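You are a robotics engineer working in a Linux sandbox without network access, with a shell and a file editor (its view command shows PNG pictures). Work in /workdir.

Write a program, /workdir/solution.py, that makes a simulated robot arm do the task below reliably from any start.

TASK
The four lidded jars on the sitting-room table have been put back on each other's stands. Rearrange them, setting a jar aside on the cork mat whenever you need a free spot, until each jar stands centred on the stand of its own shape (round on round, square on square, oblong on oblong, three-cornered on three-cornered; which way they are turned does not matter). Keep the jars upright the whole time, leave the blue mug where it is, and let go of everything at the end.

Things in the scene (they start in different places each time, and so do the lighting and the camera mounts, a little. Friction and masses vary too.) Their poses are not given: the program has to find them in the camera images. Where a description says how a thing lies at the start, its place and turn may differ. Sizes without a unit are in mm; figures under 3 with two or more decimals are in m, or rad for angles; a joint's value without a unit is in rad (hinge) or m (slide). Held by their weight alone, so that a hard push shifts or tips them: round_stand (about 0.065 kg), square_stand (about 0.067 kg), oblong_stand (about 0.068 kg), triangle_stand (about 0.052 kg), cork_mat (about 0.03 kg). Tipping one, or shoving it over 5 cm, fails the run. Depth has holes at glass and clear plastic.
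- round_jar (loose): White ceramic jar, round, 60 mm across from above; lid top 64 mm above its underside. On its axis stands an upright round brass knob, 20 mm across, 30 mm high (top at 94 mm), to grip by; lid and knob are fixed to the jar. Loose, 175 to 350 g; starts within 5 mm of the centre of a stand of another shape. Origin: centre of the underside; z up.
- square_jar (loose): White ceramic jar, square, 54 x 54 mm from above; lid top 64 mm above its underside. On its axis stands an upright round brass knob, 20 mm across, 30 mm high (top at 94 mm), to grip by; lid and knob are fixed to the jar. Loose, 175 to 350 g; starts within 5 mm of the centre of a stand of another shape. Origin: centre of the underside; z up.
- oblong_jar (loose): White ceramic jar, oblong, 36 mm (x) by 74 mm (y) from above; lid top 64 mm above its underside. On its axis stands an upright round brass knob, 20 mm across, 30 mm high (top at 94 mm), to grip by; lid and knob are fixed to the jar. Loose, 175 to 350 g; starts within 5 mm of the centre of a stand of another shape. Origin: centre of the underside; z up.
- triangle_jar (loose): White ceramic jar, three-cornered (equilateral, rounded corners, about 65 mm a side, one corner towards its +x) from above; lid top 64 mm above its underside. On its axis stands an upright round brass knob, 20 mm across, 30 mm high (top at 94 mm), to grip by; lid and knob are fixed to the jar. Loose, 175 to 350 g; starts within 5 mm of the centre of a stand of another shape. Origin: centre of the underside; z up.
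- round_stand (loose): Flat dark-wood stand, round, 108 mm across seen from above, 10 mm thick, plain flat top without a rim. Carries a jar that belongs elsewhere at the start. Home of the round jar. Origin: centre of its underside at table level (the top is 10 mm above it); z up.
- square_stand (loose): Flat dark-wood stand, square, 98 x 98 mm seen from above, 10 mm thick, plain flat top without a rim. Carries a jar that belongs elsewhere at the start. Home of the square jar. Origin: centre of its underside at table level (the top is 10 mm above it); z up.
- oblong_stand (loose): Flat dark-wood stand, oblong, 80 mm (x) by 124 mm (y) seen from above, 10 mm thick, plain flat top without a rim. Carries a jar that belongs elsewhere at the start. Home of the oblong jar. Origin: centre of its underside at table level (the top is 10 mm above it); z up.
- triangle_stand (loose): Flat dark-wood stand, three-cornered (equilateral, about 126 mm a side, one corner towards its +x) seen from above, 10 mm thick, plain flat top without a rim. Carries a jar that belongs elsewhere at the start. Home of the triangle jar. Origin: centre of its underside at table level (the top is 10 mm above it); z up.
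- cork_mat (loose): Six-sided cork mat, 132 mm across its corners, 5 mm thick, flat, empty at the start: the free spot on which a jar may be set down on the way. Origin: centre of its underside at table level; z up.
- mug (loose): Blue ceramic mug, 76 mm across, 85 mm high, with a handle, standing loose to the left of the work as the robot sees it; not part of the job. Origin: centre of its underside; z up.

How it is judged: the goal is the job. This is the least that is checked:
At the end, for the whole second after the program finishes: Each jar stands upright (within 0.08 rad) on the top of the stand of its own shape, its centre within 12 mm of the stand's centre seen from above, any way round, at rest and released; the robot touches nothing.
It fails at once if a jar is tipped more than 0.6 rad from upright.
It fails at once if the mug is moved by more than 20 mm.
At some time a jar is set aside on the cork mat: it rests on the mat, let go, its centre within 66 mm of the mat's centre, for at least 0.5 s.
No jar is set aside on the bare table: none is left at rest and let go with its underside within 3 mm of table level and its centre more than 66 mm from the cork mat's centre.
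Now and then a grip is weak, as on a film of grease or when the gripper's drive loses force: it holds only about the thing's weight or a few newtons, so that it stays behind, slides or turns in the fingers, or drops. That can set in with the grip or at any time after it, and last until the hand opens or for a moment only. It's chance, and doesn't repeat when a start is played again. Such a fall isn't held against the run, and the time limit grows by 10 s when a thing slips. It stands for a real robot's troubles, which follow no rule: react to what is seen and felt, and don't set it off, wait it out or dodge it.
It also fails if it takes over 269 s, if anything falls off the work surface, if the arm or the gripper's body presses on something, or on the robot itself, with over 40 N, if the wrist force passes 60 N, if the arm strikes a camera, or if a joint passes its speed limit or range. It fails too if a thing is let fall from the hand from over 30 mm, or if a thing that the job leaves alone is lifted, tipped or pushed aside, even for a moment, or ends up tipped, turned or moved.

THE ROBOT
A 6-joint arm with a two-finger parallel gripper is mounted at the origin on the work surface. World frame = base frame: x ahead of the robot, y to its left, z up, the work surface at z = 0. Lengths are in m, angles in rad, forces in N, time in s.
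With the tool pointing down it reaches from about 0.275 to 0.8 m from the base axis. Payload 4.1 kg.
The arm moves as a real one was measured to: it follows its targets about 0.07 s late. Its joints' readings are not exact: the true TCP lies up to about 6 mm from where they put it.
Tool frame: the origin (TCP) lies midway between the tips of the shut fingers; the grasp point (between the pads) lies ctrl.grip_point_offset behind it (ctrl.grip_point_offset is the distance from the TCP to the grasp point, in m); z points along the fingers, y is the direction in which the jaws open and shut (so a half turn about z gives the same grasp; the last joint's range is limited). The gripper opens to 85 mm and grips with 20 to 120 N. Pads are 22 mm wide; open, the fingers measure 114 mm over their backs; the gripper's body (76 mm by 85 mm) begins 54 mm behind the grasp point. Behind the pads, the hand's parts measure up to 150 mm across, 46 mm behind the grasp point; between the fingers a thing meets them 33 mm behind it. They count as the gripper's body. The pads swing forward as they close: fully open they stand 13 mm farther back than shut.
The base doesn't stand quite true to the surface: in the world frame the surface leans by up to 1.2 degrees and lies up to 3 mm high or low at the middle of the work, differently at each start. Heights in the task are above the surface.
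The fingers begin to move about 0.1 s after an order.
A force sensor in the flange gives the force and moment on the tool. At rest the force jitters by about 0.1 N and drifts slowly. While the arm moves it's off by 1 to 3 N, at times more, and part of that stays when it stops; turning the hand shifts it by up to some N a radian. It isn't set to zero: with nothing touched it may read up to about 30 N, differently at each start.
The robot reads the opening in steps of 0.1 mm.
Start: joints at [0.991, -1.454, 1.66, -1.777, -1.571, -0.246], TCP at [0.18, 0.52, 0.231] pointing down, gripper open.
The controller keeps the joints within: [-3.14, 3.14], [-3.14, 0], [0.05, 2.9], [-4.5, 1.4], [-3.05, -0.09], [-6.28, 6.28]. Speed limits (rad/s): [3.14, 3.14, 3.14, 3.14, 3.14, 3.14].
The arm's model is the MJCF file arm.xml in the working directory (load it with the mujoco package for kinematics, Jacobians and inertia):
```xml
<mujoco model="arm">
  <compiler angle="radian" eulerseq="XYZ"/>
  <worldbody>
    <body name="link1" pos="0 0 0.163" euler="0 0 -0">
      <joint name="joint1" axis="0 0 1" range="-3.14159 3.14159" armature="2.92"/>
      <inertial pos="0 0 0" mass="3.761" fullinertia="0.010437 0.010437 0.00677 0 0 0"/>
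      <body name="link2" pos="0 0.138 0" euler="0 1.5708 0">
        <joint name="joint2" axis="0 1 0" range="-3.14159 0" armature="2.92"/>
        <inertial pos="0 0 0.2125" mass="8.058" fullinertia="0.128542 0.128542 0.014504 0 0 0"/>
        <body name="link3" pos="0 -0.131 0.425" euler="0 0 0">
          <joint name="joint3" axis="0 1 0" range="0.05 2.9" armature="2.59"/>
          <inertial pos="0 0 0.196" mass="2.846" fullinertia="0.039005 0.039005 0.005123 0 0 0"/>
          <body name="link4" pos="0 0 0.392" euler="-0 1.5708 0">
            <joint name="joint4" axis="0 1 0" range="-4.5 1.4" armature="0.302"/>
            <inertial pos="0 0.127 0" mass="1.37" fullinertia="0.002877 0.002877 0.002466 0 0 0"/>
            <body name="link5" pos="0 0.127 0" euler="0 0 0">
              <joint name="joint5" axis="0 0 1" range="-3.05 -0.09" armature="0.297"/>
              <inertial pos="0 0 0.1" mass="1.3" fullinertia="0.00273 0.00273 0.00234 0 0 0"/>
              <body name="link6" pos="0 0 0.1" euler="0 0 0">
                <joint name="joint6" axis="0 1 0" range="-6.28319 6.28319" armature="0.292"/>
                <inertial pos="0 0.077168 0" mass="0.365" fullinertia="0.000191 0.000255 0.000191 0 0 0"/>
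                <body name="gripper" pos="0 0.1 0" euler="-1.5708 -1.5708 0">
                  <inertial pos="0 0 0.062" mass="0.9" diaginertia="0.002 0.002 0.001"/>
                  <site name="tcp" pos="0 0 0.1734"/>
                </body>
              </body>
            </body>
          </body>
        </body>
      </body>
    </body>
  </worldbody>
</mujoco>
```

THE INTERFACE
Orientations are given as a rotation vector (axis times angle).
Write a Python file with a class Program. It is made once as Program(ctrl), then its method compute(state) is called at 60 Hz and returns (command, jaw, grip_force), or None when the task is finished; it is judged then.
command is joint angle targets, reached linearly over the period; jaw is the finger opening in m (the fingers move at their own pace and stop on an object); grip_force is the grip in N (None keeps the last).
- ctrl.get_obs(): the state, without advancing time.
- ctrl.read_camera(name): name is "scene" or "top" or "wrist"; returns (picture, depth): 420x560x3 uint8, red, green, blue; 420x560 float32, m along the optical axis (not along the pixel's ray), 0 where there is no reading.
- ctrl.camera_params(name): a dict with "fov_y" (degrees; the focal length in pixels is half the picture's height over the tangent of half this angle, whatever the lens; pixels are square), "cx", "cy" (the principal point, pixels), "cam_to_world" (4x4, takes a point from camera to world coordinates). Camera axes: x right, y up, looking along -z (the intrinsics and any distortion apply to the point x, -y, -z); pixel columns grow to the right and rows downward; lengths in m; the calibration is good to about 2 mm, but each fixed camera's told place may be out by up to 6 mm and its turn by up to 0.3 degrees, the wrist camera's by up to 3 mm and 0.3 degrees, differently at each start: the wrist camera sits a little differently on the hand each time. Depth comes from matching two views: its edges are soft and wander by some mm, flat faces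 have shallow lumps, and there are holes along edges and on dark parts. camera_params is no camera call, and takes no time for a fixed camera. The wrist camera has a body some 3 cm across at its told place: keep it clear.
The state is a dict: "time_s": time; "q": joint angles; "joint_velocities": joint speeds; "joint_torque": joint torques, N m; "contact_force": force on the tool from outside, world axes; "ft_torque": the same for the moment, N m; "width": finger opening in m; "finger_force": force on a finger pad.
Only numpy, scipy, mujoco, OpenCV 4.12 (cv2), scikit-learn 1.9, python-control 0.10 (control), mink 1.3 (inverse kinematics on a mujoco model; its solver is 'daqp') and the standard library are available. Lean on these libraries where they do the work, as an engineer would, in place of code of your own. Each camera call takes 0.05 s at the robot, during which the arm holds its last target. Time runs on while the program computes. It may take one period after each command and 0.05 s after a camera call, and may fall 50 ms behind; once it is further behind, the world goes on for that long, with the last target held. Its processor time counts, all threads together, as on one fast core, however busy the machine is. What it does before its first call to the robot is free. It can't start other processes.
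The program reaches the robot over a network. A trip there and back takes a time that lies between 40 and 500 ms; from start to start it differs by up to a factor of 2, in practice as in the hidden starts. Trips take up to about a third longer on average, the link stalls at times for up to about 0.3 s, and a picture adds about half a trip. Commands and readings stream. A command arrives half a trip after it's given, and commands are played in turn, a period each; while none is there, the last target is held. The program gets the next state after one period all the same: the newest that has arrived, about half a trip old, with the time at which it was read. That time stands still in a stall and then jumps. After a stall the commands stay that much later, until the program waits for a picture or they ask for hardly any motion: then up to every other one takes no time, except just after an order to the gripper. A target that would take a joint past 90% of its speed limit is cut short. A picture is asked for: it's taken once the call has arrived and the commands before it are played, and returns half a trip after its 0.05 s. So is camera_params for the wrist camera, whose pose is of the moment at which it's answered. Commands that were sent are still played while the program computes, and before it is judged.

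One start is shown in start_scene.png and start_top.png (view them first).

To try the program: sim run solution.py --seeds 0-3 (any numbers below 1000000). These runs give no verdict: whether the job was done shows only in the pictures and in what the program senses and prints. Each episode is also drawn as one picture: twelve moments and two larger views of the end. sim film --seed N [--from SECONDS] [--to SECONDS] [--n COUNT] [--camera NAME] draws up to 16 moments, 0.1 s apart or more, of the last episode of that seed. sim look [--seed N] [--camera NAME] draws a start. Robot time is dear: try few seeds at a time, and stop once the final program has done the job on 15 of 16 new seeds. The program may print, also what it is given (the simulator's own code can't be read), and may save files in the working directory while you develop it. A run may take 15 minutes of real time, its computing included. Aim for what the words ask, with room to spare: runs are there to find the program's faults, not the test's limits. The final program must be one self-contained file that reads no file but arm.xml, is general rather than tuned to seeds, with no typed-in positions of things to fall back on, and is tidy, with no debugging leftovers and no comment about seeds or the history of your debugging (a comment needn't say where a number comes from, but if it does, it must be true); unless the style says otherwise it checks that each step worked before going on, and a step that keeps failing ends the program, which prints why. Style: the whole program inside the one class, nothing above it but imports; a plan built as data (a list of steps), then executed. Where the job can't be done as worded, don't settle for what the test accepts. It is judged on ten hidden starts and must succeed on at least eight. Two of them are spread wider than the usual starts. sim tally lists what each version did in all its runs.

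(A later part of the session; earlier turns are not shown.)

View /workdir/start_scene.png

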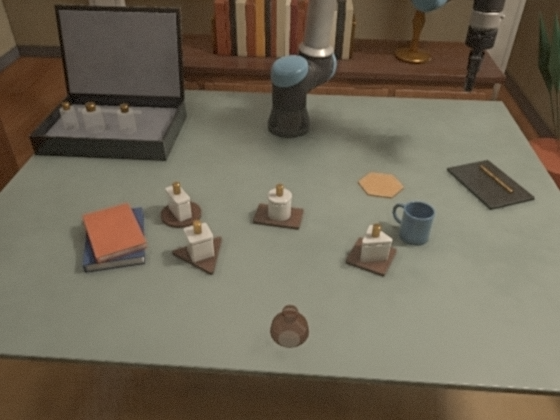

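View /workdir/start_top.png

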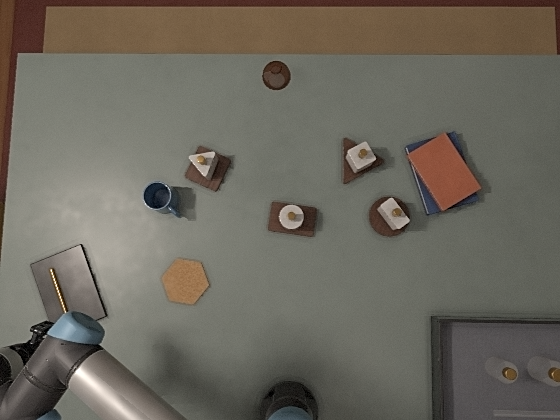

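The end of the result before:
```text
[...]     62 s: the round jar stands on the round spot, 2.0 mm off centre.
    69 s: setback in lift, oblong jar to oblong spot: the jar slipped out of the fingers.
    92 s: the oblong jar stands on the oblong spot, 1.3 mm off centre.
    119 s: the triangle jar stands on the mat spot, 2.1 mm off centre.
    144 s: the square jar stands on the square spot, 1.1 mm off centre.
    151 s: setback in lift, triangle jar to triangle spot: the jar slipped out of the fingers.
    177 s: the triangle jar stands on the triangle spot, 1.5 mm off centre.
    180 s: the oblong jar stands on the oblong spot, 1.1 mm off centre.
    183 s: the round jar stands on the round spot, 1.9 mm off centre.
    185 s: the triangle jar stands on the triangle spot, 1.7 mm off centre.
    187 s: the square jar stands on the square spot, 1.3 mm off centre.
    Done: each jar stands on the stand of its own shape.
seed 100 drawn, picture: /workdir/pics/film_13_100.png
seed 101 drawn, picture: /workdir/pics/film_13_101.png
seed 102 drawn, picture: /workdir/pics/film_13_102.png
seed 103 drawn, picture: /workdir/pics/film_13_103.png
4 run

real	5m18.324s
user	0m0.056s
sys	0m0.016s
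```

```bash
cd /workdir; cat > ends.py <<'E'
import cv2,glob,sys,numpy as np
I=[cv2.imread(sorted(glob.glob(f'pics/film_*_{s}.png'))[-1]) for s in sys.argv[1:]]
I=[np.vstack([i[675:],]) for i in I]
while len(I)%2:I.append(I[0]*0)
cv2.imwrite('m.png',np.vstack([np.hstack(I[k:k+2]) for k in range(0,len(I),2)]))
E
python ends.py 100 101 102 103
```

View /workdir/m.png

```bash
cd /workdir; sim run solution.py --seeds 104-107
```

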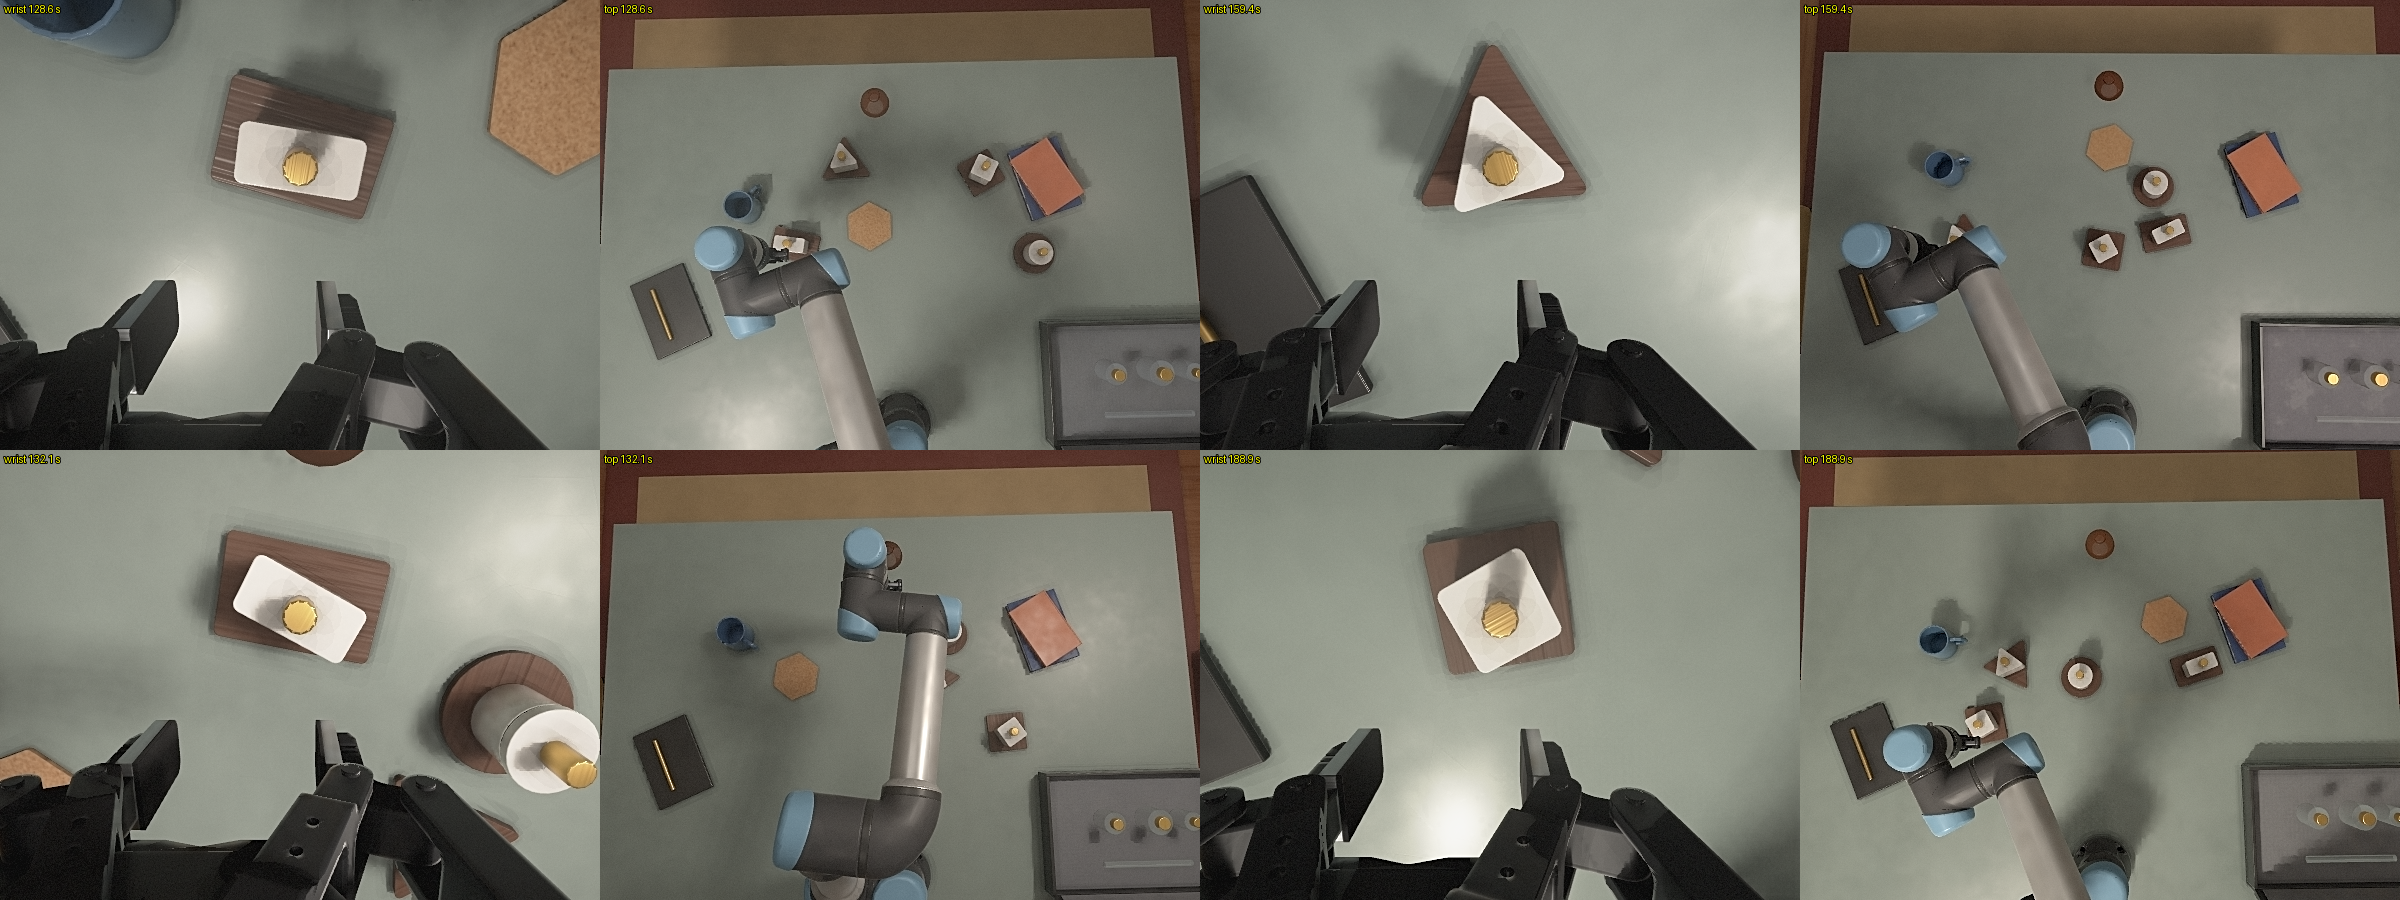

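```text
seed 104: ran (143.19 s, 3.44 s of it while the program computed)
  peaks (forces smoothed over 0.04 s; joint_speed as a share of its limit): {'wrist_N': 7.79, 'joint_speed': 0.3}
  printed:
    The triangle jar is on the round stand.
    The round jar is on the oblong stand.
    The square jar is on the triangle stand.
    The oblong jar is on the square stand.
    35 s: the round jar stands on the mat spot, 1.5 mm off centre.
    57 s: the oblong jar stands on the oblong spot, 1.3 mm off centre.
    77 s: the square jar stands on the square spot, 1.1 mm off centre.
    84 s: setback in lift, triangle jar to triangle spot: the jar slipped out of the fingers.
    105 s: the triangle jar stands on the triangle spot, 1.8 mm off centre.
    112 s: setback in lift, round jar to round spot: the jar slipped out of the fingers.
    133 s: the round jar stands on the round spot, 1.8 mm off centre.
    135 s: the square jar stands on the square spot, 1.1 mm off centre.
    137 s: the triangle jar stands on the triangle spot, 1.9 mm off centre.
    140 s: the oblong jar stands on the oblong spot, 1.0 mm off centre.
    142 s: the round jar stands on the round spot, 1.8 mm off centre.
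    Done: each jar stands on the stand of its own shape.
seed 105: ran (164.77 s, 4.16 s of it while the program computed)
  peaks (forces smoothed over 0.04 s; joint_speed as a share of its limit): {'wrist_N': 10.04, 'joint_speed': 0.33}
  printed:
    The square jar is on the oblong stand.
    The round jar is on the triangle stand.
    The triangle jar is on the round stand.
    The oblong jar is on the square stand.
    20 s: setback in lift, square jar to mat spot: the jar slipped out of the fingers.
    43 s: the square jar stands on the mat spot, 1.6 mm off centre.
    63 s: the oblong jar stands on the oblong spot, 1.6 mm off centre.
    82 s: the square jar stands on the square spot, 1.6 mm off centre.
    104 s: the round jar stands on the mat spot, 1.5 mm off centre.
    122 s: the triangle jar stands on the triangle spot, 1.8 mm off centre.
    137 s: setback in lift, round jar to round spot: the grip was weak, so the jar was put back.
    155 s: the round jar stands on the round spot, 1.7 mm off centre.
    157 s: the square jar stands on the square spot, 1.6 mm off centre.
    159 s: the round jar stands on the round spot, 1.9 mm off centre.
    161 s: the triangle jar stands on the triangle spot, 1.9 mm off centre.
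    163 s: the oblong jar stands on the oblong spot, 1.4 mm off centre.
    Done: each jar stands on the stand of its own shape.
seed 106: ran (171.88 s, 3.56 s of it while the program computed)
  peaks (forces smoothed over 0.04 s; joint_speed as a share of its limit): {'wrist_N': 8.53, 'joint_speed': 0.33}
  printed:
    The round jar is on the oblong stand.
    The triangle jar is on the square stand.
    The oblong jar is on the round stand.
    The square jar is on the triangle stand.
    38 s: the triangle jar stands on the mat spot, 1.9 mm off centre.
    59 s: the square jar stands on the square spot, 1.5 mm off centre.
    65 s: setback in lift, triangle jar to triangle spot: the jar slipped out of the fingers.
    89 s: the triangle jar stands on the triangle spot, 1.5 mm off centre.
    115 s: the round jar stands on the mat spot, 2.3 mm off centre.
    140 s: the oblong jar stands on the oblong spot, 1.3 mm off centre.
    161 s: the round jar stands on the round spot, 2.0 mm off centre.
    163 s: the triangle jar stands on the triangle spot, 1.6 mm off centre.
    166 s: the round jar stands on the round spot, 1.9 mm off centre.
    168 s: the square jar stands on the square spot, 1.4 mm off centre.
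    170 s: the oblong jar stands on the oblong spot, 1.4 mm off centre.
    Done: each jar stands on the stand of its own shape.
seed 107: ran (151.22 s, 3.76 s of it while the program computed)
  peaks (forces smoothed over 0.04 s; joint_speed as a share of its limit): {'wrist_N': 20.32, 'joint_speed': 0.31}
  printed:
    The round jar is on the triangle stand.
    The oblong jar is on the square stand.
    The square jar is on the oblong stand.
    The triangle jar is on the round stand.
    38 s: the round jar stands on the mat spot, 1.7 mm off centre.
    58 s: the triangle jar stands on the triangle spot, 1.7 mm off centre.
    79 s: the round jar stands on the round spot, 2.1 mm off centre.
    103 s: the oblong jar stands on the mat spot, 0.7 mm off centre.
    122 s: the square jar stands on the square spot, 1.9 mm off centre.
    142 s: the oblong jar stands on the oblong spot, 1.0 mm off centre.
    144 s: the round jar stands on the round spot, 2.0 mm off centre.
    146 s: the oblong jar stands on the oblong spot, 1.2 mm off centre.
    148 s: the square jar stands on the square spot, 1.8 mm off centre.
    150 s: the triangle jar stands on the triangle spot, 1.7 mm off centre.
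    Done: each jar stands on the stand of its own shape.
seed 104 drawn, picture: /workdir/pics/film_17_104.png
seed 105 drawn, picture: /workdir/pics/film_17_105.png
seed 106 drawn, picture: /workdir/pics/film_17_106.png
seed 107 drawn, picture: /workdir/pics/film_17_107.png
4 run
```

```bash
cd /workdir; sim run solution.py --seeds 108-111 | grep -v "^    The "
```

```text
seed 108: ran (163.45 s, 3.47 s of it while the program computed)
  peaks (forces smoothed over 0.04 s; joint_speed as a share of its limit): {'wrist_N': 8.41, 'joint_speed': 0.31}
  printed:
    24 s: setback in lift, triangle jar to mat spot: the jar slipped out of the fingers.
    53 s: the triangle jar stands on the mat spot, 1.7 mm off centre.
    79 s: the round jar stands on the round spot, 1.4 mm off centre.
    102 s: the oblong jar stands on the oblong spot, 1.3 mm off centre.
    126 s: the square jar stands on the square spot, 1.4 mm off centre.
    152 s: the triangle jar stands on the triangle spot, 1.3 mm off centre.
    154 s: the triangle jar stands on the triangle spot, 1.5 mm off centre.
    157 s: the oblong jar stands on the oblong spot, 1.4 mm off centre.
    159 s: the square jar stands on the square spot, 1.3 mm off centre.
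    162 s: the round jar stands on the round spot, 1.5 mm off centre.
    Done: each jar stands on the stand of its own shape.
seed 109: ran (147.41 s, 3.4 s of it while the program computed)
  peaks (forces smoothed over 0.04 s; joint_speed as a share of its limit): {'wrist_N': 12.25, 'joint_speed': 0.34}
  printed:
    28 s: setback in lift, square jar to mat spot: the grip was weak, so the jar was put back.
    47 s: the square jar stands on the mat spot, 1.7 mm off centre.
    54 s: setback in lift, oblong jar to oblong spot: the jar slipped out of the fingers.
    76 s: the oblong jar stands on the oblong spot, 1.4 mm off centre.
    99 s: the round jar stands on the round spot, 1.7 mm off centre.
    118 s: the triangle jar stands on the triangle spot, 1.5 mm off centre.
    137 s: the square jar stands on the square spot, 1.6 mm off centre.
    139 s: the round jar stands on the round spot, 1.8 mm off centre.
    141 s: the square jar stands on the square spot, 1.6 mm off centre.
    144 s: the triangle jar stands on the triangle spot, 1.5 mm off centre.
    146 s: the oblong jar stands on the oblong spot, 1.3 mm off centre.
    Done: each jar stands on the stand of its own shape.
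seed 110: ran (151.88 s, 3.27 s of it while the program computed)
  peaks (forces smoothed over 0.04 s; joint_speed as a share of its limit): {'wrist_N': 6.61, 'joint_speed': 0.3}
  printed:
    38 s: the triangle jar stands on the mat spot, 1.6 mm off centre.
    65 s: the round jar stands on the round spot, 1.5 mm off centre.
    87 s: the oblong jar stands on the oblong spot, 1.2 mm off centre.
    94 s: setback in lift, square jar to square spot: the jar slipped out of the fingers.
    118 s: the square jar stands on the square spot, 1.1 mm off centre.
    140 s: the triangle jar stands on the triangle spot, 1.6 mm off centre.
    143 s: the round jar stands on the round spot, 1.7 mm off centre.
    146 s: the square jar stands on the square spot, 1.3 mm off centre.
    148 s: the triangle jar stands on the triangle spot, 1.6 mm off centre.
    150 s: the oblong jar stands on the oblong spot, 1.3 mm off centre.
    Done: each jar stands on the stand of its own shape.
seed 111: ran (190.15 s, 4.08 s of it while the program computed)
  peaks (forces smoothed over 0.04 s; joint_speed as a share of its limit): {'wrist_N': 9.0, 'joint_speed': 0.36}
  printed:
    21 s: setback in lift, round jar to mat spot: the jar slipped out of the fingers.
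    48 s: the round jar stands on the mat spot, 1.5 mm off centre.
    65 s: setback in lift, oblong jar to oblong spot: the grip was weak, so the jar was put back.
    85 s: the oblong jar stands on the oblong spot, 1.4 mm off centre.
    108 s: the round jar stands on the round spot, 1.6 mm off centre.
    135 s: the triangle jar stands on the mat spot, 1.5 mm off centre.
    157 s: the square jar stands on the square spot, 1.4 mm off centre.
    180 s: the triangle jar stands on the triangle spot, 0.8 mm off centre.
    182 s: the round jar stands on the round spot, 1.6 mm off centre.
    184 s: the triangle jar stands on the triangle spot, 0.8 mm off centre.
    186 s: the oblong jar stands on the oblong spot, 1.5 mm off centre.
    189 s: the square jar stands on the square spot, 1.5 mm off centre.
    Done: each jar stands on the stand of its own shape.
seed 108 drawn, picture: /workdir/pics/film_21_108.png
seed 109 drawn, picture: /workdir/pics/film_21_109.png
seed 110 drawn, picture: /workdir/pics/film_21_110.png
seed 111 drawn, picture: /workdir/pics/film_21_111.png
4 run
```

```bash
cd /workdir; sim run solution.py --seeds 112-115 | grep -v "^    The "
```

```text
seed 112: ran (134.24 s, 3.16 s of it while the program computed)
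  peaks (forces smoothed over 0.04 s; joint_speed as a share of its limit): {'wrist_N': 8.14, 'joint_speed': 0.29}
  printed:
    35 s: the square jar stands on the mat spot, 1.6 mm off centre.
    59 s: the oblong jar stands on the oblong spot, 1.7 mm off centre.
    82 s: the round jar stands on the round spot, 2.1 mm off centre.
    101 s: the triangle jar stands on the triangle spot, 1.5 mm off centre.
    123 s: the square jar stands on the square spot, 1.8 mm off centre.
    126 s: the oblong jar stands on the oblong spot, 1.8 mm off centre.
    128 s: the square jar stands on the square spot, 1.8 mm off centre.
    130 s: the triangle jar stands on the triangle spot, 1.2 mm off centre.
    133 s: the round jar stands on the round spot, 2.1 mm off centre.
    Done: each jar stands on the stand of its own shape.
seed 113: ran (153.26 s, 3.33 s of it while the program computed)
  peaks (forces smoothed over 0.04 s; joint_speed as a share of its limit): {'wrist_N': 10.14, 'joint_speed': 0.32}
  printed:
    38 s: the oblong jar stands on the mat spot, 1.8 mm off centre.
    54 s: setback in lift, square jar to square spot: the grip was weak, so the jar was put back.
    75 s: the square jar stands on the square spot, 1.4 mm off centre.
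    96 s: the triangle jar stands on the triangle spot, 1.4 mm off centre.
    120 s: the round jar stands on the round spot, 1.7 mm off centre.
    143 s: the oblong jar stands on the oblong spot, 1.4 mm off centre.
    145 s: the oblong jar stands on the oblong spot, 1.4 mm off centre.
    147 s: the round jar stands on the round spot, 1.8 mm off centre.
    149 s: the triangle jar stands on the triangle spot, 1.6 mm off centre.
    152 s: the square jar stands on the square spot, 1.4 mm off centre.
    Done: each jar stands on the stand of its own shape.
seed 114: ran (128.73 s, 3.2 s of it while the program computed)
  peaks (forces smoothed over 0.04 s; joint_speed as a share of its limit): {'wrist_N': 7.72, 'joint_speed': 0.33}
  printed:
    33 s: the square jar stands on the mat spot, 1.8 mm off centre.
    53 s: the oblong jar stands on the oblong spot, 1.3 mm off centre.
    72 s: the round jar stands on the round spot, 1.8 mm off centre.
    77 s: setback in lift, triangle jar to triangle spot: the jar slipped out of the fingers.
    98 s: the triangle jar stands on the triangle spot, 1.0 mm off centre.
    119 s: the square jar stands on the square spot, 2.0 mm off centre.
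    121 s: the oblong jar stands on the oblong spot, 1.6 mm off centre.
    123 s: the square jar stands on the square spot, 2.1 mm off centre.
    125 s: the triangle jar stands on the triangle spot, 1.2 mm off centre.
    127 s: the round jar stands on the round spot, 2.0 mm off centre.
    Done: each jar stands on the stand of its own shape.
seed 115: ran (152.71 s, 3.56 s of it while the program computed)
  peaks (forces smoothed over 0.04 s; joint_speed as a share of its limit): {'wrist_N': 8.13, 'joint_speed': 0.31}
  printed:
    34 s: the round jar stands on the mat spot, 2.1 mm off centre.
    55 s: the oblong jar stands on the oblong spot, 0.9 mm off centre.
    61 s: setback in lift, round jar to round spot: the jar slipped out of the fingers.
    81 s: the round jar stands on the round spot, 1.7 mm off centre.
    100 s: the triangle jar stands on the mat spot, 2.1 mm off centre.
    122 s: the square jar stands on the square spot, 1.2 mm off centre.
    143 s: the triangle jar stands on the triangle spot, 1.9 mm off centre.
    145 s: the triangle jar stands on the triangle spot, 1.7 mm off centre.
    147 s: the round jar stands on the round spot, 1.7 mm off centre.
    149 s: the square jar stands on the square spot, 1.5 mm off centre.
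    151 s: the oblong jar stands on the oblong spot, 1.0 mm off centre.
    Done: each jar stands on the stand of its own shape.
seed 112 drawn, picture: /workdir/pics/film_25_112.png
seed 113 drawn, picture: /workdir/pics/film_25_113.png
seed 114 drawn, picture: /workdir/pics/film_25_114.png
seed 115 drawn, picture: /workdir/pics/film_25_115.png
4 run
```

```bash
cd /workdir; python - <<'E'
import cv2,glob,numpy as np
I=[cv2.imread(sorted(glob.glob(f'pics/film_*_{s}.png'))[-1]) for s in range(104,116)]
T=[]
for i in I:
    top=i[675+70:675+330,660:1140]; a=cv2.resize(i[60:190,30:290],(240,120)); b=cv2.resize(i[510:640,930:1190],(240,120))
    T.append(cv2.resize(np.vstack([top,np.hstack([a,b])]),None,fx=1.1,fy=1.1))
cv2.imwrite('m.png',np.vstack([np.hstack(T[k:k+4]) for k in range(0,12,4)]))
E
sim tally; grep -n -i "seed\|debug" solution.py
```

View /workdir/m.png

```text
version 1, probe0.py: 3 runs, on seeds 1-3; peak wrist force 0 N, highest fall 0 mm, largest shift of a thing to be left alone 0 mm
version 2, probe1.py: 2 runs, on seeds 2-3; peak wrist force 63 N, highest fall 0 mm, largest shift of a thing to be left alone 0 mm
version 3, dev.py: 2 runs, on seeds 2-3; peak wrist force 12 N, highest fall 0 mm, largest shift of a thing to be left alone 0 mm
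version 4, drill.py: 2 runs, on seeds 4-5; peak wrist force 17 N, highest fall 0 mm, largest shift of a thing to be left alone 0 mm
version 5, solution.py as it stands: 16 runs, on seeds 100-115; peak wrist force 20 N, highest fall 5 mm, largest shift of a thing to be left alone 0 mm
```

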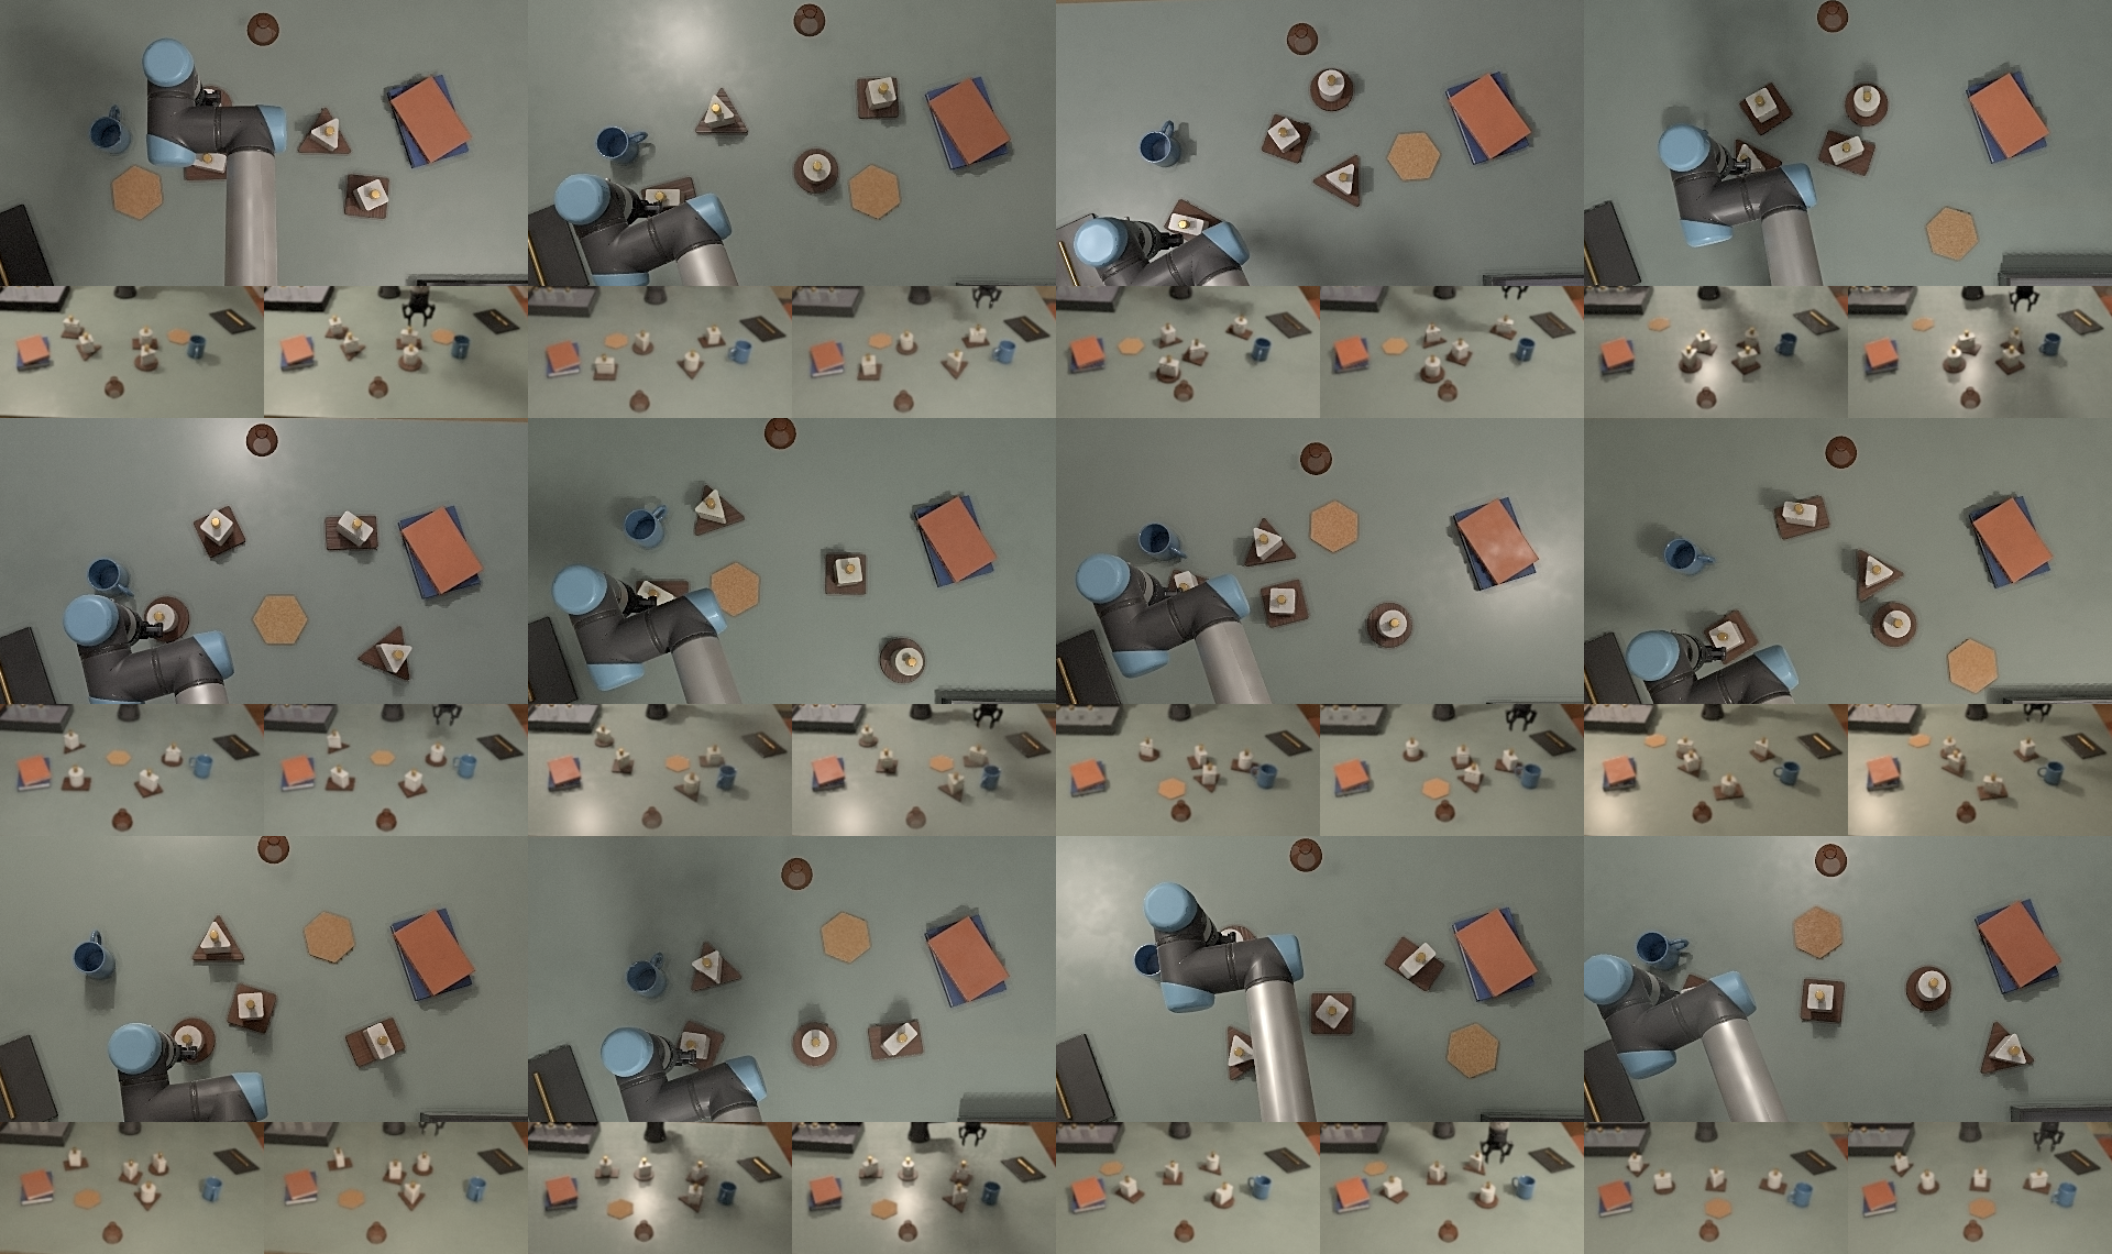

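```bash
cd /workdir; rm -rf data __pycache__ probe0.py probe1.py v[0-6].py off.py off2.py tmp_sol.py dev.py devtail.py drill.py fault.py rp.py ends.py m.png m2.png; ls; sim tally solution.py
```

```text
arm.xml
pics
solution.py
start_scene.png
start_top.png
version 1, probe0.py: 3 runs, on seeds 1-3; peak wrist force 0 N, highest fall 0 mm, largest shift of a thing to be left alone 0 mm
version 2, probe1.py: 2 runs, on seeds 2-3; peak wrist force 63 N, highest fall 0 mm, largest shift of a thing to be left alone 0 mm
version 3, dev.py: 2 runs, on seeds 2-3; peak wrist force 12 N, highest fall 0 mm, largest shift of a thing to be left alone 0 mm
version 4, drill.py: 2 runs, on seeds 4-5; peak wrist force 17 N, highest fall 0 mm, largest shift of a thing to be left alone 0 mm
version 5, solution.py as it stands: 16 runs, on seeds 100-115; peak wrist force 20 N, highest fall 5 mm, largest shift of a thing to be left alone 0 mm
```

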